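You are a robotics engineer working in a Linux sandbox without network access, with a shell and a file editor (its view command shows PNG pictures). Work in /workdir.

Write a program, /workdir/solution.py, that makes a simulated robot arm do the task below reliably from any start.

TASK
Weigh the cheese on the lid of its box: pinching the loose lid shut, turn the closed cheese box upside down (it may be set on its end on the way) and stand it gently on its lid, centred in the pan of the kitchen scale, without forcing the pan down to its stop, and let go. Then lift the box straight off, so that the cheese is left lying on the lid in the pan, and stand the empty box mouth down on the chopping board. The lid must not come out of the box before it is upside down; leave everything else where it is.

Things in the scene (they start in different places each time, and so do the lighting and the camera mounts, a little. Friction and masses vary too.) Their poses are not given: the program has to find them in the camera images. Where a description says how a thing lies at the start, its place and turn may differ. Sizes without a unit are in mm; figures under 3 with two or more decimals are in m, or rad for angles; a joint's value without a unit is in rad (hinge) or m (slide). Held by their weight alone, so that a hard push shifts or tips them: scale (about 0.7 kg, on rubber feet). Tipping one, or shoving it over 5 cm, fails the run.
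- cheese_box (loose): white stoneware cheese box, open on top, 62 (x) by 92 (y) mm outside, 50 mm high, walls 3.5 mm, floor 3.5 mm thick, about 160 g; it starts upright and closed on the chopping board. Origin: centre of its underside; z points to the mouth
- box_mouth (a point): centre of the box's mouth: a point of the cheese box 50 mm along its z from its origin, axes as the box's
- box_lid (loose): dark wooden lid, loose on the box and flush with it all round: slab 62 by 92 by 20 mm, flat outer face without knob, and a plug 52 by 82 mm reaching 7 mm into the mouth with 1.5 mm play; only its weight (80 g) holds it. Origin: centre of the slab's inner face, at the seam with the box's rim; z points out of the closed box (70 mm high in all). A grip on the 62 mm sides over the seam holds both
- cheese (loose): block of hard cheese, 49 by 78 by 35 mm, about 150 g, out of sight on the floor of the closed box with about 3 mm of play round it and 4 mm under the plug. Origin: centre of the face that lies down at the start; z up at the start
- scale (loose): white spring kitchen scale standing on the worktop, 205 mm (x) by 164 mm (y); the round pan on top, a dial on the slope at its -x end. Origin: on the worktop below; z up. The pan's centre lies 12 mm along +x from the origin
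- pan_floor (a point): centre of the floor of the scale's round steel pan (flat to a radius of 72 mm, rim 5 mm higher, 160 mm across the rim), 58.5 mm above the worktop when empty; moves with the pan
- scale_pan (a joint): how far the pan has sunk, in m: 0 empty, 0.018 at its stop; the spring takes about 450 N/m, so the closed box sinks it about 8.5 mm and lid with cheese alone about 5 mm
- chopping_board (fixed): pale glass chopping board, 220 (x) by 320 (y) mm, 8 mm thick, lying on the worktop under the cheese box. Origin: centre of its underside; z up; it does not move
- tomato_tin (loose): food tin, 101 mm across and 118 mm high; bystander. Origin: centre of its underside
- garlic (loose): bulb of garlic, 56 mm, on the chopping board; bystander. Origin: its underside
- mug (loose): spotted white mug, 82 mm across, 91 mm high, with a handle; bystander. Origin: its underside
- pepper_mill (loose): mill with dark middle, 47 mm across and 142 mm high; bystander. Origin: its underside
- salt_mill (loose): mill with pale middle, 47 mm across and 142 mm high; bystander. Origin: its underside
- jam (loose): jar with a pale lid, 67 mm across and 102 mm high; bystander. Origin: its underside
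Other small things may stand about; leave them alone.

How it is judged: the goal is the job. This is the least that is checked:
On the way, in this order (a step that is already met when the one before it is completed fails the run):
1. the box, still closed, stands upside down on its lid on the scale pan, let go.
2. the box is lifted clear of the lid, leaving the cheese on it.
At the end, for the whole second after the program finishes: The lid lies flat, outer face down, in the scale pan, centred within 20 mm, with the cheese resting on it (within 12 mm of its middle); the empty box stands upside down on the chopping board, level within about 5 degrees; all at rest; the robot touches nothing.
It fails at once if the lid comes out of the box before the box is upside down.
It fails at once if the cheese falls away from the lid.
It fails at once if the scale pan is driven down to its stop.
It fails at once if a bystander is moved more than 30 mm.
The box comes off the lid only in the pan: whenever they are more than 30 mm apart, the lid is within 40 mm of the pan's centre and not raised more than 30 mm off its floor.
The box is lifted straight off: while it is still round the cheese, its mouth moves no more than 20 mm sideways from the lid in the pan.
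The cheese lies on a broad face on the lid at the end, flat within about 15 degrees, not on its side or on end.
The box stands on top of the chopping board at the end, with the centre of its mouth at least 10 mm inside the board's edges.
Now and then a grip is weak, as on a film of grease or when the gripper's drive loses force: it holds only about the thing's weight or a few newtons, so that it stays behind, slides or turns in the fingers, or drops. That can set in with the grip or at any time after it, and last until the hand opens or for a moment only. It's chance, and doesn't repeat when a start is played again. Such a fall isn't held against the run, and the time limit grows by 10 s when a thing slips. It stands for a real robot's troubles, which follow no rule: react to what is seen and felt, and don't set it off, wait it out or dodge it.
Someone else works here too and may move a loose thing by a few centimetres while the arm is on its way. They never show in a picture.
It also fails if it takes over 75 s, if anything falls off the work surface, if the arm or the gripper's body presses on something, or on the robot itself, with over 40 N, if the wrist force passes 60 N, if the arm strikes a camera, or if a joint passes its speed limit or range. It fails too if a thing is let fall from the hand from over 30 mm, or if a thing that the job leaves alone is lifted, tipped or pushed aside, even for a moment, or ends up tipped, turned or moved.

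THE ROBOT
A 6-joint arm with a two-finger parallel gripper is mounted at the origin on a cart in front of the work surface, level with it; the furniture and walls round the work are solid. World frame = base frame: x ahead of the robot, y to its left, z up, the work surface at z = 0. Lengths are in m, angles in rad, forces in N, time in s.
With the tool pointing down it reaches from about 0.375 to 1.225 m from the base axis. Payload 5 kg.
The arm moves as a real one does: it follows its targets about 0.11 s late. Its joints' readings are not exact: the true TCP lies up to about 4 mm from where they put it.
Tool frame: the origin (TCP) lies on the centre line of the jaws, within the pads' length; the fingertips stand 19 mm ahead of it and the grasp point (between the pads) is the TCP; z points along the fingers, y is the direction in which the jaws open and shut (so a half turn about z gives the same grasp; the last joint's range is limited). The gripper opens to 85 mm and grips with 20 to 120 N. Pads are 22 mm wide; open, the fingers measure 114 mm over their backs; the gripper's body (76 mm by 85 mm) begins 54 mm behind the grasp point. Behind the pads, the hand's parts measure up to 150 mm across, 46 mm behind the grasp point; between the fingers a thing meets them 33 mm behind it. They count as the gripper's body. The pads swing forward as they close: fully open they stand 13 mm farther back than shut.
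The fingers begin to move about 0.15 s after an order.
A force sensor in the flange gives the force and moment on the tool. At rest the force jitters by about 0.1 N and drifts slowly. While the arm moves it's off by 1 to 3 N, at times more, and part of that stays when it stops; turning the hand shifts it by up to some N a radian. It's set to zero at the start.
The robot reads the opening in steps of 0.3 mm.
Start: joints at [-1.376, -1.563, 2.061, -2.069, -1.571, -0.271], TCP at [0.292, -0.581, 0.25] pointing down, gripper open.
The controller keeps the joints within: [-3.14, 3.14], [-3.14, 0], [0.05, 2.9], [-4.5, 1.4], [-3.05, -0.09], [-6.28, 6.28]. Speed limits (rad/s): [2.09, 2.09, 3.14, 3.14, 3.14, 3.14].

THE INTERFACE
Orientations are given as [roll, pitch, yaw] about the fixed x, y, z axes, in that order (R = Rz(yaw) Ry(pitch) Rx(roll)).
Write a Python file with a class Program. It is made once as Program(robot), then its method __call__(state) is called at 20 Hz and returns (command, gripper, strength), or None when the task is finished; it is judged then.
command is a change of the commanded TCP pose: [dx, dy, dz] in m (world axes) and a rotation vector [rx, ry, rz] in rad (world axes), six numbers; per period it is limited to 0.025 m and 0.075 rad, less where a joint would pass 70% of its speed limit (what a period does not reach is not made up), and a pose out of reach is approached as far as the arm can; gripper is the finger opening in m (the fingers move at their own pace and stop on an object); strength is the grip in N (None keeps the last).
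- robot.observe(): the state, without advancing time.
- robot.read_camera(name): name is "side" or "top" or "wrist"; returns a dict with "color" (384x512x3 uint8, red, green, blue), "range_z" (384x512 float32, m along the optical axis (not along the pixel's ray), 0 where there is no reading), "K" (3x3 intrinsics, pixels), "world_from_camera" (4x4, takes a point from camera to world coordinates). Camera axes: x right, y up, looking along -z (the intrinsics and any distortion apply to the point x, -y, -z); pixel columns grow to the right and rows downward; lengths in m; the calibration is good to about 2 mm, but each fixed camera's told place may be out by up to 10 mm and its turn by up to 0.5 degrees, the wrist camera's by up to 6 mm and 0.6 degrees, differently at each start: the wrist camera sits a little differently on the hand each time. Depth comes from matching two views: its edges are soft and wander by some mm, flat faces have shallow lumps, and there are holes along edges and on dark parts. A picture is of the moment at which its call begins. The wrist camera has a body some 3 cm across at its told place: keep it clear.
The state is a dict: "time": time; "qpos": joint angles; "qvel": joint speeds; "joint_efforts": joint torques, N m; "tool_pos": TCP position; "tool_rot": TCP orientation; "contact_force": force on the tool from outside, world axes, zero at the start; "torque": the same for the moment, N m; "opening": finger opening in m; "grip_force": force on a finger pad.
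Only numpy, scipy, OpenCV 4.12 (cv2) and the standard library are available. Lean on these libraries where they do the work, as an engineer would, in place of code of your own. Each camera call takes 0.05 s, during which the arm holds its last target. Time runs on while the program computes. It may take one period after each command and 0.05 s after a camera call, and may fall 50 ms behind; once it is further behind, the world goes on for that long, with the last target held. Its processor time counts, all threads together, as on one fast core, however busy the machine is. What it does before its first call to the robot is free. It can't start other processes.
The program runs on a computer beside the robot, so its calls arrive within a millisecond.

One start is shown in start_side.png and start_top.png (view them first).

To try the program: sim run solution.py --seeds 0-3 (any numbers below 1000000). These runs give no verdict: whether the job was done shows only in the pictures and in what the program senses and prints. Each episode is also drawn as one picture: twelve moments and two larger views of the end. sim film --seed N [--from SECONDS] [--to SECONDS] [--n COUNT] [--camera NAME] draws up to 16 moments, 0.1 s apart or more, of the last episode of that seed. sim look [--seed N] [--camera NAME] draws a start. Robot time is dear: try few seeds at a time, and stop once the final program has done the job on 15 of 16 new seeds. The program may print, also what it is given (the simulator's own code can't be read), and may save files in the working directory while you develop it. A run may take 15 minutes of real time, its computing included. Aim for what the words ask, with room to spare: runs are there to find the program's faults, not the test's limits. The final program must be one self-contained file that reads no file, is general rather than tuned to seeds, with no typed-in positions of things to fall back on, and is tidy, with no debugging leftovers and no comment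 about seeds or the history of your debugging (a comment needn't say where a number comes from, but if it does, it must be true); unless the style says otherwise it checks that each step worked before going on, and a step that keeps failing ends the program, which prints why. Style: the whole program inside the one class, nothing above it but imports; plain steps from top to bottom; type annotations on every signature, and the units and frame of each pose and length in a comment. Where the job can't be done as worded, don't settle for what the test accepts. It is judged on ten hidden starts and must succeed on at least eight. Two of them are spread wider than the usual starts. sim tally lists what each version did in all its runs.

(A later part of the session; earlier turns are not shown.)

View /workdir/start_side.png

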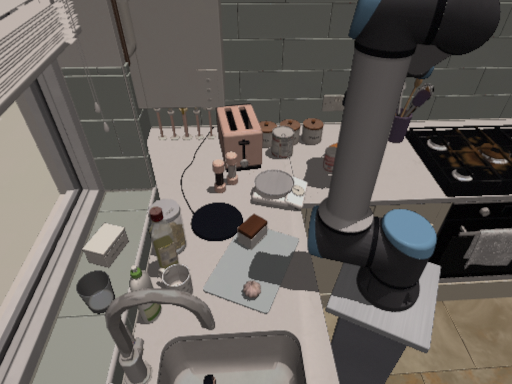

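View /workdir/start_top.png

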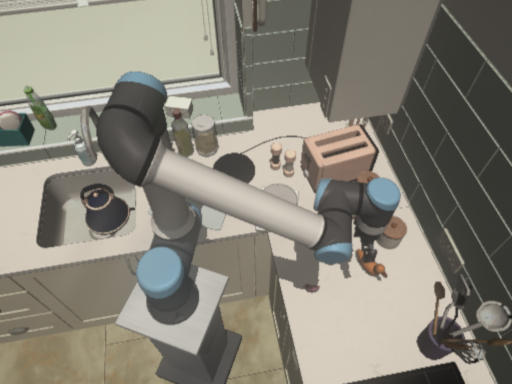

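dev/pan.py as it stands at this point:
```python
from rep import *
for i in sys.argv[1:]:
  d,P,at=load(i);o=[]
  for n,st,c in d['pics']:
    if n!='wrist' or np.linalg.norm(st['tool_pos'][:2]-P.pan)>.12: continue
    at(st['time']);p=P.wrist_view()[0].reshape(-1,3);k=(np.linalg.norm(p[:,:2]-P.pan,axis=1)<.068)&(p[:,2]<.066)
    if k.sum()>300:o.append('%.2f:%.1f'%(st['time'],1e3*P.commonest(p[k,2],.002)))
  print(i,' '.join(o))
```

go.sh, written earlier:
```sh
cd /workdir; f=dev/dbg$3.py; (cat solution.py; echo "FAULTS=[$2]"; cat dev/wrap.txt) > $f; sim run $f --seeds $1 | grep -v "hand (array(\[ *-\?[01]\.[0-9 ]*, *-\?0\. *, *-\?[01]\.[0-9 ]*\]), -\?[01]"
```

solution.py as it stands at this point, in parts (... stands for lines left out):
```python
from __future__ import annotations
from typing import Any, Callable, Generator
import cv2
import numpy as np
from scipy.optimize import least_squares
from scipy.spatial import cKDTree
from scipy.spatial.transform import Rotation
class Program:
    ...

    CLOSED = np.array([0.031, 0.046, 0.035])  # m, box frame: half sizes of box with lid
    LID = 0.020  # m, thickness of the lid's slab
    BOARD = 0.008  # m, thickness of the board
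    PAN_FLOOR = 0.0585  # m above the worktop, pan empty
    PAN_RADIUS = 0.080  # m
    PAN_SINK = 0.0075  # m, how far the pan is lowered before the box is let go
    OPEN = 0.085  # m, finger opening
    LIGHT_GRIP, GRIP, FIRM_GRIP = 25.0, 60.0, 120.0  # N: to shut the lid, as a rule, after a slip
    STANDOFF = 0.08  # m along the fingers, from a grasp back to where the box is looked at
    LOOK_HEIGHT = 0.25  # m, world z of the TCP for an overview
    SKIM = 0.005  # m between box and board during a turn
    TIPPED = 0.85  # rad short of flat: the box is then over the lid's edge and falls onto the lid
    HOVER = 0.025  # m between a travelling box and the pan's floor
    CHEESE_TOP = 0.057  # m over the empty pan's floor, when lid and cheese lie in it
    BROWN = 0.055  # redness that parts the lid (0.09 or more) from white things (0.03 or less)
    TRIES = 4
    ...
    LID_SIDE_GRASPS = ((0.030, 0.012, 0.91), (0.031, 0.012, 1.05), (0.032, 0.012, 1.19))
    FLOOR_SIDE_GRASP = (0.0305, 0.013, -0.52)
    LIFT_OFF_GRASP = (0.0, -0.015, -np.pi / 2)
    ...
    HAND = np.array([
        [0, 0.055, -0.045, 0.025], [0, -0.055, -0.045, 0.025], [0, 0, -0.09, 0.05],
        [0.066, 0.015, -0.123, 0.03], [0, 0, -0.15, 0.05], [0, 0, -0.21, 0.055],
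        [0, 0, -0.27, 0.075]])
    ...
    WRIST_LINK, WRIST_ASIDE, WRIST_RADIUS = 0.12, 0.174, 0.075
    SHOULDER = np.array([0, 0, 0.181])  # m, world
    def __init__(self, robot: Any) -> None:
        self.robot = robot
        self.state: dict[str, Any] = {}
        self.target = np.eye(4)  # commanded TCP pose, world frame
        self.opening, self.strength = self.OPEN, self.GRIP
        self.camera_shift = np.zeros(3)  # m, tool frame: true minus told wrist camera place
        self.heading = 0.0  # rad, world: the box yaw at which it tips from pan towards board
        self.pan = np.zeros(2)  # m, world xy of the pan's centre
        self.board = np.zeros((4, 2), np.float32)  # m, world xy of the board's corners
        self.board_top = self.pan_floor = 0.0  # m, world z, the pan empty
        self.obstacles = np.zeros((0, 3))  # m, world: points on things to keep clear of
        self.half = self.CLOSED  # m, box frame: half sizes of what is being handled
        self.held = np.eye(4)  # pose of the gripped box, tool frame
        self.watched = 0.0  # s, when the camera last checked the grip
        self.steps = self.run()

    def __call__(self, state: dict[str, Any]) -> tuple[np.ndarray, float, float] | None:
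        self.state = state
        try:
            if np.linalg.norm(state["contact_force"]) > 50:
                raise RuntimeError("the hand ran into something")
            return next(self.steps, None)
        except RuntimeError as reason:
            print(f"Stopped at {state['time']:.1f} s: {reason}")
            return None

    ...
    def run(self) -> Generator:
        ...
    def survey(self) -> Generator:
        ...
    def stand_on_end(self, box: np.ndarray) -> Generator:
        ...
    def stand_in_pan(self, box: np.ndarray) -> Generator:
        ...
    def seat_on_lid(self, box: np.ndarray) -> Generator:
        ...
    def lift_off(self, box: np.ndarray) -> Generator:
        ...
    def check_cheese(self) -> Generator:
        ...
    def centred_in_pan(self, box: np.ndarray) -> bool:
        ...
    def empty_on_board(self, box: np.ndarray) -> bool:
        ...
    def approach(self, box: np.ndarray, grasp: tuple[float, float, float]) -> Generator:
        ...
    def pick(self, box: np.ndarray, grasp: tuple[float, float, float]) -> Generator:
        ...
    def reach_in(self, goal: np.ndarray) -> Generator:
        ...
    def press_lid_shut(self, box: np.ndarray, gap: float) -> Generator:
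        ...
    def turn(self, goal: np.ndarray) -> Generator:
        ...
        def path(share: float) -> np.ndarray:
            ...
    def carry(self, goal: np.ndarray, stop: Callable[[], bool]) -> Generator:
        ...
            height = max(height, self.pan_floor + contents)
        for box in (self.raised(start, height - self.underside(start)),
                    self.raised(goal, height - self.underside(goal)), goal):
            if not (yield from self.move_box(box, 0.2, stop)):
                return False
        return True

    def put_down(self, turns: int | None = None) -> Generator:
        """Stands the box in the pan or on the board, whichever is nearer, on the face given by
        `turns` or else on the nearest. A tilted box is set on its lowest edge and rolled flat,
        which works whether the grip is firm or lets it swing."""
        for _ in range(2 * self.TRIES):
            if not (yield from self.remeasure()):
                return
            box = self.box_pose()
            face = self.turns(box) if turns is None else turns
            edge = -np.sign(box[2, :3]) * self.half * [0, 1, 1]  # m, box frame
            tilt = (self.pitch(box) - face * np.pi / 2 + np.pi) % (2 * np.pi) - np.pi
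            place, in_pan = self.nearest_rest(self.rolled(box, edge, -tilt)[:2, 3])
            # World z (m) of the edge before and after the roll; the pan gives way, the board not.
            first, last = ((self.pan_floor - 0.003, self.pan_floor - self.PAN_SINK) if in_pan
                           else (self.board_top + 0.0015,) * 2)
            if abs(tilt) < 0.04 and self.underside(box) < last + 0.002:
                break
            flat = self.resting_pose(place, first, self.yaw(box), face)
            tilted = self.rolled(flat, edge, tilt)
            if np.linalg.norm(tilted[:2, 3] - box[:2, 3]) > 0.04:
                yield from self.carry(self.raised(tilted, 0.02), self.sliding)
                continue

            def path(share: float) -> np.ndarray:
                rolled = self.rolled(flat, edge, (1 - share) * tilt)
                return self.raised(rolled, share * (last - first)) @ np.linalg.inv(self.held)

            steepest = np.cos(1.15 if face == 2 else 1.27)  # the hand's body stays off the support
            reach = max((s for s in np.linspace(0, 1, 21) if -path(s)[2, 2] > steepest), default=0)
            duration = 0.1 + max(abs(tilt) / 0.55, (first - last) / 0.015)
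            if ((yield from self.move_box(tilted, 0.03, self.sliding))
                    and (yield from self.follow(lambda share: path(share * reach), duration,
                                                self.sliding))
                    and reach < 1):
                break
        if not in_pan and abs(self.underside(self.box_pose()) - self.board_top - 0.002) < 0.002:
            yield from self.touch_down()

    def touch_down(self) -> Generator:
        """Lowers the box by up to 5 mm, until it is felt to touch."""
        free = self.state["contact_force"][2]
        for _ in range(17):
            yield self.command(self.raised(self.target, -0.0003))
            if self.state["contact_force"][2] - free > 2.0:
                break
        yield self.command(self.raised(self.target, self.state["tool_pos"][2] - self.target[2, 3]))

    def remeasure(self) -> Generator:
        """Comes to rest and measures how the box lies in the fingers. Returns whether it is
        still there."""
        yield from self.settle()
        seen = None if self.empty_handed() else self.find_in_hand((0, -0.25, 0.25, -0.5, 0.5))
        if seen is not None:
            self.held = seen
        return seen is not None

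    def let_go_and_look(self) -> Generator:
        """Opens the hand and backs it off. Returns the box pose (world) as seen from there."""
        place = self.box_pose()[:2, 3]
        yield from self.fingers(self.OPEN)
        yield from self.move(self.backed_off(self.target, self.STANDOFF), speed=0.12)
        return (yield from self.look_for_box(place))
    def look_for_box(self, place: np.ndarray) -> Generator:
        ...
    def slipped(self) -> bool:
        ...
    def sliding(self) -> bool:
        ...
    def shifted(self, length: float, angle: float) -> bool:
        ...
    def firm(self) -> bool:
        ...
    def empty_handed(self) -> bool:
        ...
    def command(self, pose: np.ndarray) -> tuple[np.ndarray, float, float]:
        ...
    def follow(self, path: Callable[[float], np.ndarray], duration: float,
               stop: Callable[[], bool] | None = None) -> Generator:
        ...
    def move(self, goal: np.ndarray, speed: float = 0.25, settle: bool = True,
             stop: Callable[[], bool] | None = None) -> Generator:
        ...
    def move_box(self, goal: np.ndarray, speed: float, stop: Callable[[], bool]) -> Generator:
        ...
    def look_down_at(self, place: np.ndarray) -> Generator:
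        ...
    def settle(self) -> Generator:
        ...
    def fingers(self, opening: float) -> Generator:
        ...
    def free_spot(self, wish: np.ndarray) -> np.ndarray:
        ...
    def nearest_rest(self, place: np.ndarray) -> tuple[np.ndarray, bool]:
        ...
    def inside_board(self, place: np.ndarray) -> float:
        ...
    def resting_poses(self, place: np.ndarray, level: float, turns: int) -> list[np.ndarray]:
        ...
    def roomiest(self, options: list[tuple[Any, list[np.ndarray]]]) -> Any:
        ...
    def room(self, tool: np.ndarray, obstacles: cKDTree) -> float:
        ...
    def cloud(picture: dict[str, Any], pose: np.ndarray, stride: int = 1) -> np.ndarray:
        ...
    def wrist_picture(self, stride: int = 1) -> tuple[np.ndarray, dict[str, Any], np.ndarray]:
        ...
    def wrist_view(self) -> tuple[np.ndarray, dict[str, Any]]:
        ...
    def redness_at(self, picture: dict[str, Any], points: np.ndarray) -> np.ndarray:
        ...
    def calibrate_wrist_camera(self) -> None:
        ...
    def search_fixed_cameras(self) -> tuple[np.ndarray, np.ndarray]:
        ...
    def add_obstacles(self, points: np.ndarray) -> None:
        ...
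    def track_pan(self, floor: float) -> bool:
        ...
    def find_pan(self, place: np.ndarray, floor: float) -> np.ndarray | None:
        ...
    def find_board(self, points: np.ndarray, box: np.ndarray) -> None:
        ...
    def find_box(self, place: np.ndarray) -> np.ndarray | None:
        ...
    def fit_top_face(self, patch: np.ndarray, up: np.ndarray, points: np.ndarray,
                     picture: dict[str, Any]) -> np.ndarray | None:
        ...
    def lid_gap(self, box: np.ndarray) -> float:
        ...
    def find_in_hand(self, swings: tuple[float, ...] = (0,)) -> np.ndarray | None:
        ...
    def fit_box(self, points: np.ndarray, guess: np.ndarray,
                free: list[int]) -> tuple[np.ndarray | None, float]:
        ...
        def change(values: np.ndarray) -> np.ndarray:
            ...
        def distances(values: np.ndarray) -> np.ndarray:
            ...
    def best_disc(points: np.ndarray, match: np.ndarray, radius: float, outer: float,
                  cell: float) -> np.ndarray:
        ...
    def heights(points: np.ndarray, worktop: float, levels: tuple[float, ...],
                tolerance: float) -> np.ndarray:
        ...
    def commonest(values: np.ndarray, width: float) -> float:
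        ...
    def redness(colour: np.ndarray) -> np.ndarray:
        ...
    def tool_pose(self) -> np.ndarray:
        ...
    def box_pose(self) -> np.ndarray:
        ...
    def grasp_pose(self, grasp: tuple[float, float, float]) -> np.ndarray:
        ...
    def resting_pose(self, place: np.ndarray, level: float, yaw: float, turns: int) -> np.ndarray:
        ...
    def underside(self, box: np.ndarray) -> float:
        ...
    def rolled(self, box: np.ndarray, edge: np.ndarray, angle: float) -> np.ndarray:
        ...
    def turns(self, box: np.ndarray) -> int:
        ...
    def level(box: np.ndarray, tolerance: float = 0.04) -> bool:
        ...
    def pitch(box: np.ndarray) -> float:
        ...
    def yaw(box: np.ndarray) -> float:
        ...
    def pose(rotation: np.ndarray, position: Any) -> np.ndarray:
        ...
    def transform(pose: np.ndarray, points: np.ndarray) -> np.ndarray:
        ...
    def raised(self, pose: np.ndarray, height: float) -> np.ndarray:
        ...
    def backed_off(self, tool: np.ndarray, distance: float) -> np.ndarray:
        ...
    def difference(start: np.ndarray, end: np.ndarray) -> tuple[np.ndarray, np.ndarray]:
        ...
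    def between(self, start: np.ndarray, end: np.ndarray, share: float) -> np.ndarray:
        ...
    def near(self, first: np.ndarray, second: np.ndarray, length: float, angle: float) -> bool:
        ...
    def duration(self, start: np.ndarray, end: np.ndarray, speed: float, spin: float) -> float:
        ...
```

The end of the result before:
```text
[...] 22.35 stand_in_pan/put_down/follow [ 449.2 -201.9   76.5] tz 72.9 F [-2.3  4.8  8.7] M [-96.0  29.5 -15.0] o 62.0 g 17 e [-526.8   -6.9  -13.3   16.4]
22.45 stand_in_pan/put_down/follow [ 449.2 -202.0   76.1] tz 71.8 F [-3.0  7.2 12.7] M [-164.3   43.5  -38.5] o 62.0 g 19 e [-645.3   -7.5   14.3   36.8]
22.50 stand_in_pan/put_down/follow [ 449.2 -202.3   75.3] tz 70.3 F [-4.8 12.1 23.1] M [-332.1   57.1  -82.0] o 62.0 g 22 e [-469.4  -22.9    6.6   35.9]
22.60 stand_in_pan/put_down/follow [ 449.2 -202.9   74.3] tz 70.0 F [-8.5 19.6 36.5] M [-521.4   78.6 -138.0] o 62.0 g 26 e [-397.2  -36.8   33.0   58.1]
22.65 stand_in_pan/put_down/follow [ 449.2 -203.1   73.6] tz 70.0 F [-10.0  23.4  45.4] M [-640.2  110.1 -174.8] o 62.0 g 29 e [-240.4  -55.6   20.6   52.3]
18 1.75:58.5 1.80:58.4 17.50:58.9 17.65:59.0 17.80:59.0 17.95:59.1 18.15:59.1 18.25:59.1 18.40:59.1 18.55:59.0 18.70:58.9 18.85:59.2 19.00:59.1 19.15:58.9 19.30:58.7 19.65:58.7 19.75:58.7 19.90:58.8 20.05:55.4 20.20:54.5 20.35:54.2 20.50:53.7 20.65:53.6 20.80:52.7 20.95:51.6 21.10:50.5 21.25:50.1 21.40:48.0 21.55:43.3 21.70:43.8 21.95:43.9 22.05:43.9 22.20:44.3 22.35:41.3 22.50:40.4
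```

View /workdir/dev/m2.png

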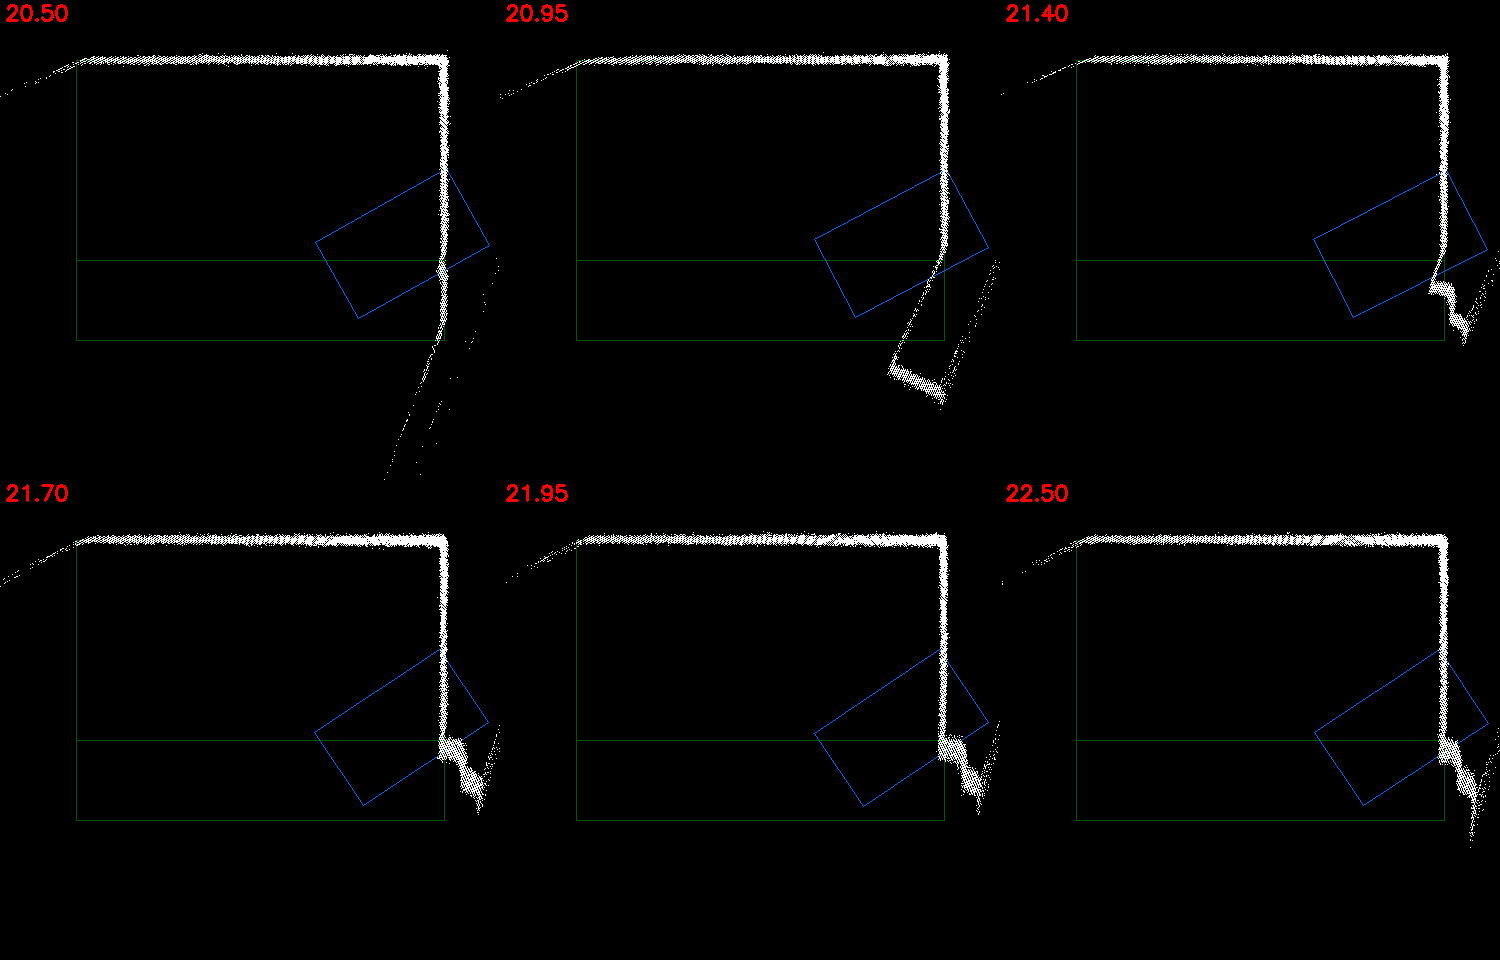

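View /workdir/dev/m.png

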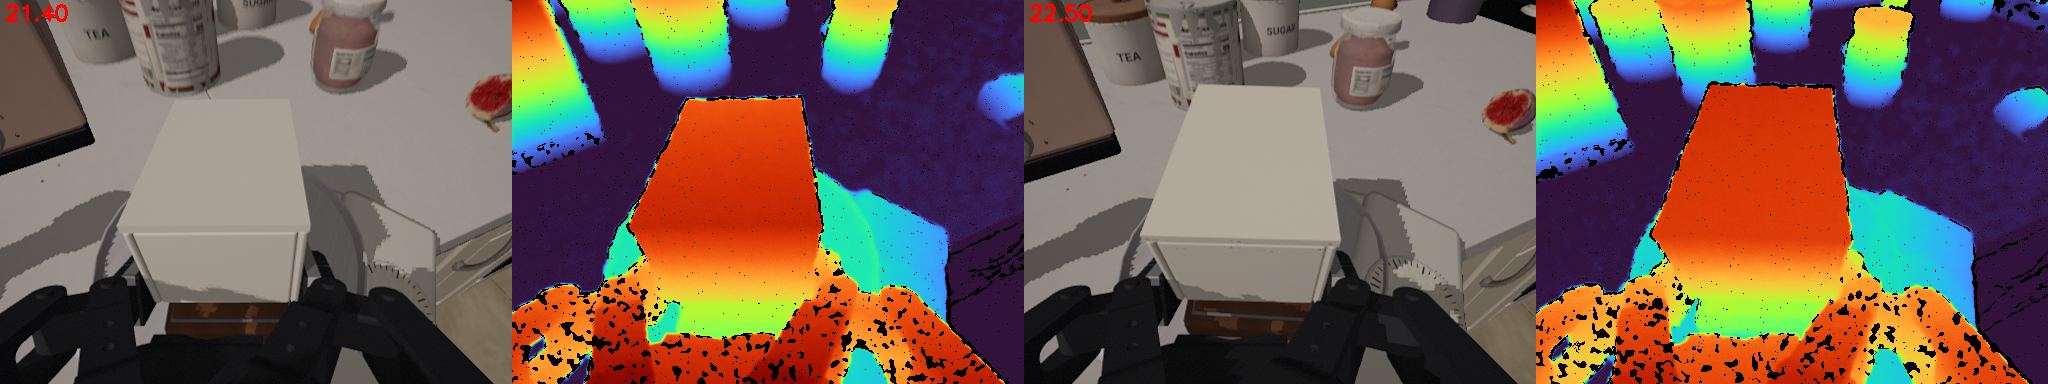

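```bash
cd /workdir; python3 - <<'E'
s=open('solution.py').read()
def rep(a,b):
    global s
    assert a in s,a
    s=s.replace(a,b)
def block(a,b,new):
    global s
    i=s.index(a);j=s.index(b,i);s=s[:i]+new+s[j:]
rep('''        self.state = state
        try:''','''        if self.state:
            self.jolt = state["contact_force"][2] - self.state["contact_force"][2]
        self.state = state
        try:''')
rep("        self.target = np.eye(4)","        self.jolt = 0.0  # N, world z: rise of the force on the tool over the last period\n        self.target = np.eye(4)")
block("    def put_down(","    def remeasure",'''    def put_down(self, turns: int | None = None) -> Generator:
        """Stands the box in the pan or on the board, whichever is nearer, on the face given by
        `turns` or else on the nearest. A tilted box is set on its lowest edge and rolled flat,
        which works whether the grip is firm or lets it swing."""
        for _ in range(2 * self.TRIES):
            if not (yield from self.remeasure()):
                return
            box = self.box_pose()
            face = self.turns(box) if turns is None else turns
            edge = -np.sign(box[2, :3]) * self.half * [0, 1, 1]  # m, box frame
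            tilt = (self.pitch(box) - face * np.pi / 2 + np.pi) % (2 * np.pi) - np.pi
            place, in_pan = self.nearest_rest(self.rolled(box, edge, -tilt)[:2, 3])
            if in_pan:  # world z (m) of the edge before and after the roll
                first, last = self.pan_floor - 0.003, self.pan_floor - self.PAN_SINK
            else:
                first = last = self.board_top + 0.0015
            if abs(tilt) < 0.04 and self.underside(box) < last + 0.002:
                if not in_pan and self.underside(box) > self.board_top:
                    yield from self.touch_down()
                return

            flat = self.resting_pose(place, first, self.yaw(box), face)
            tilted = self.rolled(flat, edge, tilt)
            if np.linalg.norm(tilted[:2, 3] - box[:2, 3]) > 0.04:
                yield from self.carry(self.raised(tilted, 0.02), self.sliding)
            elif (yield from self.move_box(tilted, 0.03, self.sliding)):
                if (yield from self.roll_flat(flat, edge, tilt, first - last)):
                    return

    def roll_flat(self, flat: np.ndarray, edge: np.ndarray, tilt: float, sink: float) -> Generator:
        """Rolls the box through `tilt` (rad) about `edge` (m, box frame) to `flat` (pose, world)
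        while lowering it by `sink` (m). Returns whether the hand can go no further: it has met
        something, or would lean so far that its body came down on the support."""
        def path(share: float) -> np.ndarray:
            box = self.raised(self.rolled(flat, edge, (1 - share) * tilt), -share * sink)
            return box @ np.linalg.inv(self.held)

        lean = 1.15 if self.turns(flat) == 2 else 1.27  # rad from vertical
        reach = max((s for s in np.linspace(0, 1, 21) if -path(s)[2, 2] > np.cos(lean)), default=0)
        yield from self.follow(lambda share: path(share * reach),
                               0.1 + max(abs(tilt) / 0.55, sink / 0.015),
                               lambda: self.jolt > self.JOLT or self.sliding())
        if self.jolt > self.JOLT:
            yield self.command(self.raised(self.tool_pose(), 0.002))
            return True
        return reach < 1

    def touch_down(self) -> Generator:
        """Lowers the box by up to 5 mm, until it is felt to touch."""
        free = self.state["contact_force"][2]
        for _ in range(17):
            yield self.command(self.raised(self.target, -0.0003))
            if self.state["contact_force"][2] - free > 2.0:
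                break
        yield self.command(self.raised(self.target, self.state["tool_pos"][2] - self.target[2, 3]))

''')
rep("    OPEN = 0.085","    JOLT = 6.0  # N within one period: more than the pan's spring can give\n    OPEN = 0.085")
open('solution.py','w').write(s)
E
sh dev/go.sh 11-11 "('stand_in_pan/put_down/roll_flat',0.3,99,0.0620)"; cd dev; python3 pan.py 19; cat ../solution.py
```

```text
seed 11: ran (57.38 s, 0.08 s of it while the program computed)
  peaks (forces smoothed over 0.04 s; joint_speed as a share of its limit): {'wrist_N': 15.83, 'joint_speed': 0.54}
  printed:
    1.8 pan [ 0.4513 -0.2327]
    3.2 box ([0.4288, 0.0374, 0.0421], 0, -176.0, 'under 0.0071', [0.0, 0.0, 1.0])
    4.4 box ([0.4312, 0.0369, 0.0444], 0, -174.6, 'under 0.0094', [0.0, 0.0, 1.0])
    11.8 box ([0.4331, 0.0711, 0.0533], 1, -174.2, 'under 0.0073', [-0.0, 1.0, 0.0])
    13.8 box ([0.434, 0.072, 0.0548], 1, -173.6, 'under 0.0088', [0.0, 1.0, 0.0])
    13.8 gap -0.2
    18.1 pan [ 0.4525 -0.2332]
    20.4 FAULT ('stand_in_pan/put_down/roll_flat', 0.3, 99, 0.062)
    21.1 hand (array([-1.3,  0. ,  0.7]), -2.1) open 0.0620 grip 6 pitch 165 under 0.0486
    21.2 hand (array([-1.1,  0. ,  0.5]), -2.1) open 0.0620 grip 5 pitch 171 under 0.0482
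    21.4 fault over
    22.9 box ([0.4522, -0.24, 0.0863], 2, -173.8, 'under 0.0467', [0.01, 0.1, -1.0])
    24.4 box ([0.4528, -0.2386, 0.0885], 2, -174.0, 'under 0.0486', [0.01, 0.1, -0.99])
    24.4 pan [ 0.4526 -0.2326]
    28.6 box ([0.4504, -0.2323, 0.0888], 2, -174.1, 'under 0.0495', [0.01, 0.09, -1.0])
    28.6 pan [ 0.4533 -0.2333]
    32.6 box ([0.4477, -0.2257, 0.0889], 2, -174.4, 'under 0.0495', [0.01, 0.09, -1.0])
    32.6 pan [ 0.4531 -0.2338]
    36.7 box ([0.4448, -0.2201, 0.0854], 2, -173.7, 'under 0.0504', [0.0, 0.0, -1.0])
    36.7 pan [ 0.4533 -0.2341]
    36.7 option 0 room 0.020
    38.4 box ([0.4456, -0.2216, 0.0833], 2, -174.2, 'under 0.0483', [0.0, 0.0, -1.0])
    41.4 pan [ 0.4545 -0.242 ]
    44.6 box ([0.4538, -0.2415, 0.0833], 2, -173.2, 'under 0.0483', [0.0, 0.0, -1.0])
    46.2 box ([0.4531, -0.24, 0.0852], 2, -173.7, 'under 0.0502', [0.0, 0.0, -1.0])
    46.2 pan [ 0.453  -0.2326]
    54.0 box ([0.434, 0.0703, 0.0327], 2, -173.5, 'under 0.0077', [0.0, 0.0, -1.0])
    Done at 56.0 s
    log 19
seed 11 drawn, picture: /workdir/pics/film_30_11.png
1 run
19 1.75:58.5 1.80:58.4 17.50:58.9 17.65:59.0 17.80:59.0 17.95:59.1 18.15:59.1 18.25:59.1 18.40:59.1 18.55:59.0 18.70:58.9 18.85:59.2 19.00:59.1 19.15:58.9 19.30:58.7 19.65:58.7 19.75:58.7 19.90:58.7 20.05:55.4 20.20:54.5 20.35:54.2 20.50:53.7 20.65:53.6 20.80:52.7 20.95:51.6 21.10:50.5 21.25:50.1 22.90:48.2 24.45:50.1 24.50:50.0 25.95:50.3 26.45:50.2 26.55:50.2 26.70:50.2 26.85:50.4 27.00:50.8 28.55:49.9 28.60:49.9 30.05:50.1 30.55:50.0 30.65:50.0 30.80:50.0 30.95:50.5 31.10:51.1 32.65:49.8 32.70:49.8 34.10:50.0 34.60:49.9 34.70:49.9 34.85:49.9 35.00:50.2 35.15:50.8 36.70:49.7 36.75:49.7 38.40:48.1 39.85:48.6 40.35:48.4 40.45:48.5 40.60:51.8 40.75:55.2 41.05:56.7 41.40:57.2 41.50:57.1 41.60:57.1 41.75:57.0 41.90:57.2 42.05:57.0 42.20:57.0 42.35:57.2 42.50:54.7 42.65:53.0 42.80:52.3 42.95:50.3 43.15:48.7 44.65:48.3 46.25:50.0 46.30:50.0 47.75:50.2 48.25:50.1 48.35:50.0 48.50:51.3 48.65:52.7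 48.80:53.2 48.95:53.2 49.10:53.1 49.25:53.1 49.40:53.0 49.55:52.8 49.70:52.7 49.85:52.5 50.00:52.3 55.95:52.8
from __future__ import annotations

from typing import Any, Callable, Generator

import cv2
import numpy as np
from scipy.optimize import least_squares
from scipy.spatial import cKDTree
from scipy.spatial.transform import Rotation


class Program:
    """Turns the cheese box onto its lid in the scale pan, then lifts the box off.

    The half turn is made as two quarter turns about the jaw axis, with the box stood on its
    end on the board in between, so that the hand always comes from above. The box travels
    on its end, where the cheese does not load the lid, and is rolled onto the lid in the pan.

    Lengths are in m, angles in rad, forces in N and times in s. A pose is a 4x4 matrix.
    World frame: the robot's base, z up. Tool frame: z along the fingers, y along the jaws'
    travel, +x towards the wrist camera. Box frame: origin at the centre of the closed box,
    x across the 62 mm sides, +y towards the end that is gripped, +z towards the lid.
    A box's `turns` counts quarter turns about its x: 0 upright, 1 on end, 2 upside down.
    Methods that move the arm are generators, which yield one command per period.
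    """

    CLOSED = np.array([0.031, 0.046, 0.035])  # m, box frame: half sizes of box with lid
    LID = 0.020  # m, thickness of the lid's slab
    BOARD = 0.008  # m, thickness of the board
    PAN_FLOOR = 0.0585  # m above the worktop, pan empty
    PAN_RADIUS = 0.080  # m
    PAN_SINK = 0.0075  # m, how far the pan is lowered before the box is let go
    JOLT = 6.0  # N within one period: more than the pan's spring can give
    OPEN = 0.085  # m, finger opening
    LIGHT_GRIP, GRIP, FIRM_GRIP = 25.0, 60.0, 120.0  # N: to shut the lid, as a rule, after a slip
    STANDOFF = 0.08  # m along the fingers, from a grasp back to where the box is looked at
    LOOK_HEIGHT = 0.25  # m, world z of the TCP for an overview
    SKIM = 0.005  # m between box and board during a turn
    TIPPED = 0.85  # rad short of flat: the box is then over the lid's edge and falls onto the lid
    HOVER = 0.025  # m between a travelling box and the pan's floor
    CHEESE_TOP = 0.057  # m over the empty pan's floor, when lid and cheese lie in it
    BROWN = 0.055  # redness that parts the lid (0.09 or more) from white things (0.03 or less)
    TRIES = 4

    # Grasps as (y, z, angle): the TCP in the box frame (m), and the direction from it to the
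    # wrist (rad from the box's +y towards its +z). The knuckles stay some 4 mm off the box.
    LID_SIDE_GRASPS = ((0.030, 0.012, 0.91), (0.031, 0.012, 1.05), (0.032, 0.012, 1.19))
    FLOOR_SIDE_GRASP = (0.0305, 0.013, -0.52)
    LIFT_OFF_GRASP = (0.0, -0.015, -np.pi / 2)

    # Spheres round fingers, camera, gripper and wrist: x, y, z, radius in m, tool frame.
    HAND = np.array([
        [0, 0.055, -0.045, 0.025], [0, -0.055, -0.045, 0.025], [0, 0, -0.09, 0.05],
        [0.066, 0.015, -0.123, 0.03], [0, 0, -0.15, 0.05], [0, 0, -0.21, 0.055],
        [0, 0, -0.27, 0.075]])
    # m: from the fourth joint to the wrist's centre, that joint's offset from the arm's plane,
    # and the radius of its housing.
    WRIST_LINK, WRIST_ASIDE, WRIST_RADIUS = 0.12, 0.174, 0.075
    SHOULDER = np.array([0, 0, 0.181])  # m, world

    def __init__(self, robot: Any) -> None:
        self.robot = robot
        self.state: dict[str, Any] = {}
        self.jolt = 0.0  # N, world z: rise of the force on the tool over the last period
        self.target = np.eye(4)  # commanded TCP pose, world frame
        self.opening, self.strength = self.OPEN, self.GRIP
        self.camera_shift = np.zeros(3)  # m, tool frame: true minus told wrist camera place
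        self.heading = 0.0  # rad, world: the box yaw at which it tips from pan towards board
        self.pan = np.zeros(2)  # m, world xy of the pan's centre
        self.board = np.zeros((4, 2), np.float32)  # m, world xy of the board's corners
        self.board_top = self.pan_floor = 0.0  # m, world z, the pan empty
        self.obstacles = np.zeros((0, 3))  # m, world: points on things to keep clear of
        self.half = self.CLOSED  # m, box frame: half sizes of what is being handled
        self.held = np.eye(4)  # pose of the gripped box, tool frame
        self.watched = 0.0  # s, when the camera last checked the grip
        self.steps = self.run()

    def __call__(self, state: dict[str, Any]) -> tuple[np.ndarray, float, float] | None:
        if self.state:
            self.jolt = state["contact_force"][2] - self.state["contact_force"][2]
        self.state = state
        try:
            if np.linalg.norm(state["contact_force"]) > 50:
                raise RuntimeError("the hand ran into something")
            return next(self.steps, None)
        except RuntimeError as reason:
            print(f"Stopped at {state['time']:.1f} s: {reason}")
            return None

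    # ------------------------------------------------------------------ the job

    def run(self) -> Generator:
        """The job from start to end. Box poses are in the world frame."""
        self.target = self.tool_pose()
        self.calibrate_wrist_camera()
        box = yield from self.survey()

        for _ in range(2 * self.TRIES):
            if not self.level(box, 0.2):
                raise RuntimeError("the box lies askew, so its lid cannot be pinched shut")
            if self.turns(box) == 2:
                box = yield from self.approach(box, self.LIFT_OFF_GRASP)
            if self.turns(box) == 0:
                box = yield from self.stand_on_end(box)
            elif not self.centred_in_pan(box):
                box = yield from self.stand_in_pan(box)
            elif not self.level(box):
                box = yield from self.seat_on_lid(box)
            else:
                break
        else:
            raise RuntimeError("the box could not be stood on its lid in the pan")

        for _ in range(self.TRIES):
            if self.turns(box) != 2:
                raise RuntimeError("the box has fallen over")
            box = yield from self.lift_off(box)
            if self.empty_on_board(box):
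                break
        else:
            raise RuntimeError("the empty box could not be stood on the board")

        yield from self.check_cheese()
        print(f"Done at {self.state['time']:.1f} s")

    def survey(self) -> Generator:
        """Finds pan, board, box and obstacles. Returns the box pose (world)."""
        self.pan, place = self.search_fixed_cameras()
        away = place - self.pan
        self.heading = np.arctan2(away[1], away[0]) + np.pi / 2

        yield from self.look_down_at(self.pan)
        if not self.track_pan(self.PAN_FLOOR):
            raise RuntimeError("the scale pan was not found")
        self.add_obstacles(self.wrist_view()[0])

        # A little nearer to the base than the box, so that the board is in view as well.
        yield from self.look_down_at(place - 0.03 * place / np.linalg.norm(place))
        box = yield from self.look_for_box(place)
        if self.turns(box) != 0:
            raise RuntimeError("the box is not upright and closed")
        points, _ = self.wrist_view()
        self.find_board(points, box)
        self.add_obstacles(points)

        xy, z = self.obstacles[:, :2], self.obstacles[:, 2]
        on_box = np.linalg.norm(xy - box[:2, 3], axis=1) < 0.09
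        on_scale = np.linalg.norm(xy - self.pan, axis=1) < 0.17
        self.obstacles = self.obstacles[~((on_box & (z < 0.095)) | (on_scale & (z < 0.08)))]
        return box

    def stand_on_end(self, box: np.ndarray) -> Generator:
        """First quarter turn, low over the board. Returns the box pose (world) seen after."""
        grasp = self.roomiest([(g, [box @ self.grasp_pose(g)]) for g in self.LID_SIDE_GRASPS])
        box, gripped = yield from self.pick(box, grasp)
        if not gripped:
            return box
        goal = self.roomiest([
            (pose, [pose @ self.grasp_pose(g) for g in (grasp, self.FLOOR_SIDE_GRASP)])
            for pose in self.resting_poses(self.free_spot(self.pan), self.board_top, 1)])

        if (yield from self.move_box(self.raised(box, self.SKIM), 0.02, self.slipped)):
            yield from self.turn(self.raised(goal, self.SKIM))
        yield from self.put_down()
        return (yield from self.let_go_and_look())

    def stand_in_pan(self, box: np.ndarray) -> Generator:
        """The way to the pan and the second quarter turn. Returns the box pose (world) seen
        after."""
        box, gripped = yield from self.pick(box, self.FLOOR_SIDE_GRASP)
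        if not gripped:
            return box
        grasp, turns = self.grasp_pose(self.FLOOR_SIDE_GRASP), self.turns(box)
        hover = self.roomiest([(pose, [pose @ grasp]) for pose in
                               self.resting_poses(self.pan, self.pan_floor + self.HOVER, turns)])

        held = yield from self.carry(hover, self.slipped)
        if held:
            yield from self.settle()
            if not self.track_pan(self.pan_floor):
                raise RuntimeError("the pan is not to be seen under the box")
        if held and turns == 1:
            goal = self.roomiest([
                (pose, [pose @ grasp, self.backed_off(pose @ grasp, self.STANDOFF),
                        pose @ self.grasp_pose(self.LIFT_OFF_GRASP)])
                for pose in self.resting_poses(self.pan, self.pan_floor + self.SKIM, 2)])
            lid_edge = self.half * [0, -1, 1]
            held = yield from self.turn(self.rolled(goal, lid_edge, -self.TIPPED))
        yield from self.put_down(2 if held else None)
        return (yield from self.let_go_and_look())

    def seat_on_lid(self, box: np.ndarray) -> Generator:
        """Draws a box whose rim rides on the lid's plug towards its raised end, so that it
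        drops into place. Returns the box pose (world) seen after."""
        box, gripped = yield from self.pick(box, self.LIFT_OFF_GRASP)
        if not gripped:
            return box
        uphill = box[:2, 2] / np.linalg.norm(box[:2, 2])
        drawn = self.pose(np.eye(3), [*(0.007 * uphill), 0.002]) @ box
        yield from self.move_box(drawn, 0.015, self.sliding)
        yield from self.settle()
        return (yield from self.let_go_and_look())

    def lift_off(self, box: np.ndarray) -> Generator:
        """Takes the box off the cheese to the board. Returns its pose (world) seen after."""
        box, gripped = yield from self.pick(box, self.LIFT_OFF_GRASP)
        if not gripped:
            return box
        if self.half is self.CLOSED:
            self.half = self.CLOSED - [0, 0, self.LID / 2]
            self.held = self.held @ self.pose(np.eye(3), [0, 0, -self.LID / 2])
        start, cheese_top = self.box_pose(), self.pan_floor + self.CHEESE_TOP

        if np.linalg.norm(start[:2, 3] - self.pan) < self.PAN_RADIUS:
            clear = self.raised(start, max(0.01, cheese_top + 0.018 - self.underside(start)))
            if not (yield from self.move_box(clear, 0.07, self.slipped)):
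                if not (yield from self.remeasure()):
                    return (yield from self.let_go_and_look())
                if self.underside(self.box_pose()) < cheese_top + 0.005:
                    yield from self.move_box(self.raised(start, 0.003), 0.04, self.sliding)
                    return (yield from self.let_go_and_look())
        goal = self.resting_pose(self.free_spot(self.pan), self.board_top + 0.015,
                                 self.yaw(box), 2)
        yield from self.carry(goal, self.sliding)
        yield from self.put_down(2)
        return (yield from self.let_go_and_look())

    def check_cheese(self) -> Generator:
        """Looks at the pan to see that the cheese lies flat near its centre."""
        yield from self.look_down_at(self.pan)
        points, _ = self.wrist_view()
        offset = points.reshape(-1, 3) - [*self.pan, self.pan_floor]
        top = offset[(np.linalg.norm(offset[:, :2], axis=1) < self.PAN_RADIUS)
                     & (abs(offset[:, 2] - self.CHEESE_TOP) < 0.007)]
        if len(top) < 500 or np.linalg.norm(top[:, :2].mean(axis=0)) > 0.02:
< truncated lines 271-715 >
... """Notes the outline and level of the board that the box (pose, world) stands on."""
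        self.board_top = self.underside(box)
        self.pan_floor = self.board_top - self.BOARD + self.PAN_FLOOR
        height = self.heights(points, self.board_top - self.BOARD, (0.0, self.BOARD), 0.004)
        mask = (abs(height - self.BOARD) < 0.003).astype(np.uint8)
        mask = cv2.morphologyEx(mask, cv2.MORPH_CLOSE, np.ones((3, 3)))
        mask = cv2.morphologyEx(mask, cv2.MORPH_OPEN, np.ones((9, 9)))
        _, labels = cv2.connectedComponents(mask)
        beside = labels[(mask > 0) & (np.linalg.norm(points[..., :2] - box[:2, 3], axis=2) < 0.1)]
        if len(beside) < 500:
            raise RuntimeError("the chopping board was not found")
        top = points[(labels == np.bincount(beside).argmax()) & (abs(height - self.BOARD) < 0.003)]
        self.board = cv2.boxPoints(cv2.minAreaRect(top[:, :2].astype(np.float32)))

    def find_box(self, place: np.ndarray) -> np.ndarray | None:
        """Pose (world) of the box from its top face, the one nearest to `place` (m, world xy)."""
        points, picture = self.wrist_view()
        points = points[::2, ::2]
        valid = np.isfinite(points[..., 2])
        weight = cv2.blur(valid.astype(float), (3, 3))
        smooth = cv2.blur(np.nan_to_num(points), (3, 3)) / np.maximum(weight, 1e-6)[..., None]
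        normals = np.cross(*(cv2.Sobel(smooth, -1, dx, 1 - dx, ksize=5) for dx in (0, 1)))
        normals /= np.linalg.norm(normals, axis=2, keepdims=True) + 1e-12
        mask = (normals[..., 2] > 0.85) & (weight > 0.5) & (smooth[..., 2] > 0.035)
        count, labels, stats, _ = cv2.connectedComponentsWithStats(mask.astype(np.uint8),
                                                                   connectivity=4)
        found = []
        for label in range(1, count):
            if stats[label, cv2.CC_STAT_AREA] > 200:
                patch = (labels == label) & valid
                around = (cv2.dilate(patch.astype(np.uint8), np.ones((27, 27))) > 0) & valid
                box = self.fit_top_face(points[patch], np.median(normals[patch], axis=0),
                                        points[around], picture)
                if box is not None:
                    found.append(box)
        if not found:
            return None
        box = min(found, key=lambda box: np.linalg.norm(box[:2, 3] - place))

        # The top face's edges are blurred, so the side faces are fitted as well.
        points = points[valid & (points[..., 2] > self.underside(box) + 0.012)]
        box, _ = self.fit_box(points, box, [0, 1, 2, 3, 4, 5])
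        if box is not None and self.level(box):
            box = self.resting_pose(box[:2, 3], box[2, 3] - self.half[abs(box[2, :3]).argmax()],
                                    self.yaw(box), self.turns(box))
        return box

    def fit_top_face(self, patch: np.ndarray, up: np.ndarray, points: np.ndarray,
                     picture: dict[str, Any]) -> np.ndarray | None:
        """Box pose (world) if the `patch` facing `up`, grown into `points` (m, world), has the
        size and colours of a broad face or of an end of the box."""
        up = up / np.linalg.norm(up)
        level = self.commonest(patch @ up, 0.002)
        face = points[abs(points @ up - level) < 0.002]
        if len(face) < 200:
            return None
        first = np.cross(up, [1, 0, 0]) / np.linalg.norm(up[1:])
        sides = np.array([first, np.cross(up, first)])
        angle = np.radians(cv2.minAreaRect((face @ sides.T).astype(np.float32))[2])
        sides = np.array([[np.cos(angle), np.sin(angle)], [-np.sin(angle), np.cos(angle)]]) @ sides
        low, high = np.percentile(face @ sides.T, (1, 99), axis=0)
        middle = level * up + (low + high) / 2 @ sides
        width, length = np.sort(high - low)

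        grid = np.moveaxis(np.mgrid[-0.45:0.45:20j, -0.45:0.45:20j], 0, -1) * (high - low)
        brown = self.redness_at(picture, middle + grid @ sides) > self.BROWN
        if 0.1 < brown.mean() < 0.55 and width > 0.05 and length < 0.082:  # an end, lid in view
            to_lid = grid[brown].mean(axis=0)
            axis = np.argmax(abs(to_lid))
            y, z, depth = up, sides[axis] * np.sign(to_lid[axis]), self.half[1]
        elif not 0.1 < brown.mean() < 0.7 and 0.053 < width < 0.067 and 0.076 < length < 0.1:
            z, along = (up if brown.mean() > 0.5 else -up), sides[np.argmax(high - low)]
            x_wish = np.array([np.cos(self.heading), np.sin(self.heading), 0])
            y, depth = along * np.sign(np.cross(along, z) @ x_wish), self.half[2]
        else:
            return None
        return self.pose(np.column_stack([np.cross(y, z), y, z]), middle - depth * up)

    def lid_gap(self, box: np.ndarray) -> float:
        """How far (m) the lid stands off a box on its end (pose, world): the excess width of
        the brown band on top, seen from the floor's side."""
        step = 0.00025  # m
        x, z = np.meshgrid(np.linspace(-0.02, 0.02, 9), np.arange(0.005, 0.05, step))
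        top = self.transform(box, np.dstack([x, np.full_like(x, self.half[1]), z]))
        profile = np.median(self.redness_at(self.wrist_view()[1], top), axis=1)
        band = np.sum(profile > np.percentile(profile, (20, 80)).mean()) * step
        return band + 0.002 - self.LID  # blur takes about 1 mm off each edge of the band

    def find_in_hand(self, swings: tuple[float, ...] = (0,)) -> np.ndarray | None:
        """Pose (tool frame) of the box between the fingers, or None. It is fitted in the plane
        of the pads, from its last pose turned about the jaw axis by each of `swings` (rad)."""
        points = self.wrist_picture(stride=5)[0].reshape(-1, 3)
        points = points[(abs(points[:, 1]) < 0.022) & (points[:, 2] > -0.045)]
        best, best_support = None, 0
        for swing in swings:
            guess = self.pose(Rotation.from_euler("y", swing).as_matrix(), 0) @ self.held
            box, support = self.fit_box(points, guess, [1, 2, 3])
            if support > 1.1 * best_support:
                best, best_support = box, support
        return best

    def fit_box(self, points: np.ndarray, guess: np.ndarray,
                free: list[int]) -> tuple[np.ndarray | None, float]:
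        """The box pose near `guess` whose faces fit `points` (m, both in one frame), or None,
        and the number of points on them. `free` picks what may change: 0-2 are shifts along
        and 3-5 turns about the box's axes."""
        local = self.transform(np.linalg.inv(guess), points)  # m, box frame
        local = local[(abs(local) < self.half + 0.015).all(axis=1)]
        count = len(local)
        if count < 100:
            return None, 0
        local = local[::1 + count // 800]

        def change(values: np.ndarray) -> np.ndarray:
            step = np.zeros(6)
            step[free] = values  # m; a turn is given by its arc at a radius of 50 mm
            return self.pose(Rotation.from_rotvec(step[3:] / 0.05).as_matrix(), step[:3])

        def distances(values: np.ndarray) -> np.ndarray:
            moved = self.transform(np.linalg.inv(change(values)), local)
            return np.r_[(abs(moved) - self.half).max(axis=1), 0.3 * values]

        fit = least_squares(distances, np.zeros(len(free)), loss="cauchy", f_scale=0.001,
                            x_scale=0.002, max_nfev=20, ftol=1e-3)
        share = np.mean(abs(fit.fun) < 0.0015)
        return (guess @ change(fit.x), share * count) if share > 0.5 else (None, 0)

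    @staticmethod
    def best_disc(points: np.ndarray, match: np.ndarray, radius: float, outer: float,
                  cell: float) -> np.ndarray:
        """Best centre (m, world xy) for a disc of `radius` (m) filled with matching points
        (m, world) and free of them from `outer` (m) outwards; `cell` is the grid size (m)."""
        origin = points[:, :2].min(axis=0)
        index = ((points[:, :2] - origin) / cell).astype(int)
        votes = np.zeros(index.max(axis=0) + 1, np.float32)
        np.add.at(votes, tuple(index.T), np.where(match, 1.0, -1.0))
        span = int((outer + 0.02) / cell)
        distance = cell * np.hypot(*np.mgrid[-span:span + 1, -span:span + 1])
        disc, ring = distance < radius, (distance >= outer) & (distance <= span * cell)
        score = cv2.filter2D(np.sign(votes), -1, 1.0 * disc - ring, borderType=cv2.BORDER_CONSTANT)
        return origin + cell * (np.array(np.unravel_index(score.argmax(), score.shape)) + 0.5)

    @staticmethod
    def heights(points: np.ndarray, worktop: float, levels: tuple[float, ...],
                tolerance: float) -> np.ndarray:
        """Heights (m) of points (m, world) over the worktop, a plane near z = `worktop` that is
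        fitted to flat things lying at `levels` (m) above it."""
        sample = points[::4, ::4].reshape(-1, 3)
        sample = sample[np.isfinite(sample[:, 2])]
        terms = np.c_[sample[:, :2], np.ones(len(sample))]
        plane = np.array([0, 0, worktop])
        for limit in np.linspace(tolerance, tolerance / 3, 6):
            errors = (sample[:, 2] - terms @ plane)[:, None] - levels
            error = errors[np.arange(len(errors)), abs(errors).argmin(axis=1)]
            near = abs(error) < limit
            plane = plane + np.linalg.lstsq(terms[near], error[near], rcond=None)[0]
        return points[..., 2] - points[..., :2] @ plane[:2] - plane[2]

    @staticmethod
    def commonest(values: np.ndarray, width: float) -> float:
        """Middle of the densest run of `values` that is `width` wide; NaN if there are few."""
        if len(values) < 10:
            return np.nan
        values = np.sort(values)
        ends = np.searchsorted(values, values + width)
        start = np.argmax(ends - np.arange(len(values)))
        return float(np.median(values[start:ends[start]]))

    @staticmethod
    def redness(colour: np.ndarray) -> np.ndarray:
        """Excess of red over green as a share of the brightness, which shadows barely change."""
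        colour = colour.astype(float)
        return (colour[..., 0] - colour[..., 1]) / (colour.sum(axis=-1) + 10)

    # ------------------------------------------------------------------ geometry

    def tool_pose(self) -> np.ndarray:
        """Measured TCP pose (world)."""
        state = self.robot.observe()
        return self.pose(Rotation.from_euler("xyz", state["tool_rot"]).as_matrix(),
                         state["tool_pos"])

    def box_pose(self) -> np.ndarray:
        """Pose (world) of the held box at the arm's target."""
        return self.target @ self.held

    def grasp_pose(self, grasp: tuple[float, float, float]) -> np.ndarray:
        """TCP pose in the box frame."""
        y, z, angle = grasp
        cos, sin = np.cos(angle), np.sin(angle)
        return self.pose(np.array([[0, 1, 0], [sin, 0, -cos], [-cos, 0, -sin]]),
                         [0, y, z + self.CLOSED[2] - self.half[2]])

    def resting_pose(self, place: np.ndarray, level: float, yaw: float, turns: int) -> np.ndarray:
        """Pose (world) of the box standing at `place` (m, world xy) on `level` (m, world z)."""
        box = self.pose(Rotation.from_euler("xz", [turns * np.pi / 2, yaw]).as_matrix(),
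                        [*place, 0])
        return self.raised(box, level - self.underside(box))

    def underside(self, box: np.ndarray) -> float:
        """World z (m) of the lowest corner of the box (pose, world)."""
        return box[2, 3] - abs(box[2, :3]) @ self.half

    def rolled(self, box: np.ndarray, edge: np.ndarray, angle: float) -> np.ndarray:
        """The box pose (world) turned by `angle` (rad) about its x at `edge` (m, box frame)."""
        rotation = Rotation.from_euler("x", angle).as_matrix()
        return box @ self.pose(rotation, edge - rotation @ edge)

    def turns(self, box: np.ndarray) -> int:
        """Nearest count of quarter turns from upright of the box (pose, world)."""
        return round(abs(self.pitch(box)) / (np.pi / 2))

    @staticmethod
    def level(box: np.ndarray, tolerance: float = 0.04) -> bool:
        """Whether the box (pose, world) has an end or a broad face level to `tolerance` (rad)."""
        return abs(box[2, 1:3]).max() > np.cos(tolerance)

    @staticmethod
    def pitch(box: np.ndarray) -> float:
        """Turn (rad) of the box (pose, world) from upright about its own x axis."""
        return np.arctan2(box[2, 1], box[2, 2])

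    @staticmethod
    def yaw(box: np.ndarray) -> float:
        """Direction (rad, world) of the x axis of the box (pose, world)."""
        return np.arctan2(box[1, 0], box[0, 0])

    @staticmethod
    def pose(rotation: np.ndarray, position: Any) -> np.ndarray:
        """Pose from a rotation matrix and a position (m) given in the same frame."""
        pose = np.eye(4)
        pose[:3, :3], pose[:3, 3] = rotation, position
        return pose

    @staticmethod
    def transform(pose: np.ndarray, points: np.ndarray) -> np.ndarray:
        """Points (m) taken from the frame that `pose` describes to the one it is given in."""
        return points @ pose[:3, :3].T + pose[:3, 3]

    def raised(self, pose: np.ndarray, height: float) -> np.ndarray:
        """The pose (world) moved up by `height` (m)."""
        return self.pose(np.eye(3), [0, 0, height]) @ pose

    def backed_off(self, tool: np.ndarray, distance: float) -> np.ndarray:
        """The TCP pose (world) moved back along the fingers by `distance` (m)."""
        return tool @ self.pose(np.eye(3), [0, 0, -distance])

    @staticmethod
    def difference(start: np.ndarray, end: np.ndarray) -> tuple[np.ndarray, np.ndarray]:
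        """Shift (m) and rotation vector (rad) between two poses, in the frame of both."""
        turn = Rotation.from_matrix(end[:3, :3] @ start[:3, :3].T).as_rotvec()
        return end[:3, 3] - start[:3, 3], turn

    def between(self, start: np.ndarray, end: np.ndarray, share: float) -> np.ndarray:
        """The pose at `share` of the straight way between two poses in one frame."""
        shift, turn = self.difference(start, end)
        return self.pose(Rotation.from_rotvec(share * turn).as_matrix() @ start[:3, :3],
                         start[:3, 3] + share * shift)

    def near(self, first: np.ndarray, second: np.ndarray, length: float, angle: float) -> bool:
        """Whether two poses in one frame are within `length` (m) and `angle` (rad)."""
        shift, turn = self.difference(first, second)
        return np.linalg.norm(shift) < length and np.linalg.norm(turn) < angle

    def duration(self, start: np.ndarray, end: np.ndarray, speed: float, spin: float) -> float:
        """Time (s) between two poses at a mean `speed` (m/s) and `spin` (rad/s)."""
        shift, turn = self.difference(start, end)
        length = np.linalg.norm(shift)
        return max(0.2, length / speed, np.sqrt(6 * length / 1.5), np.linalg.norm(turn) / spin)
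```

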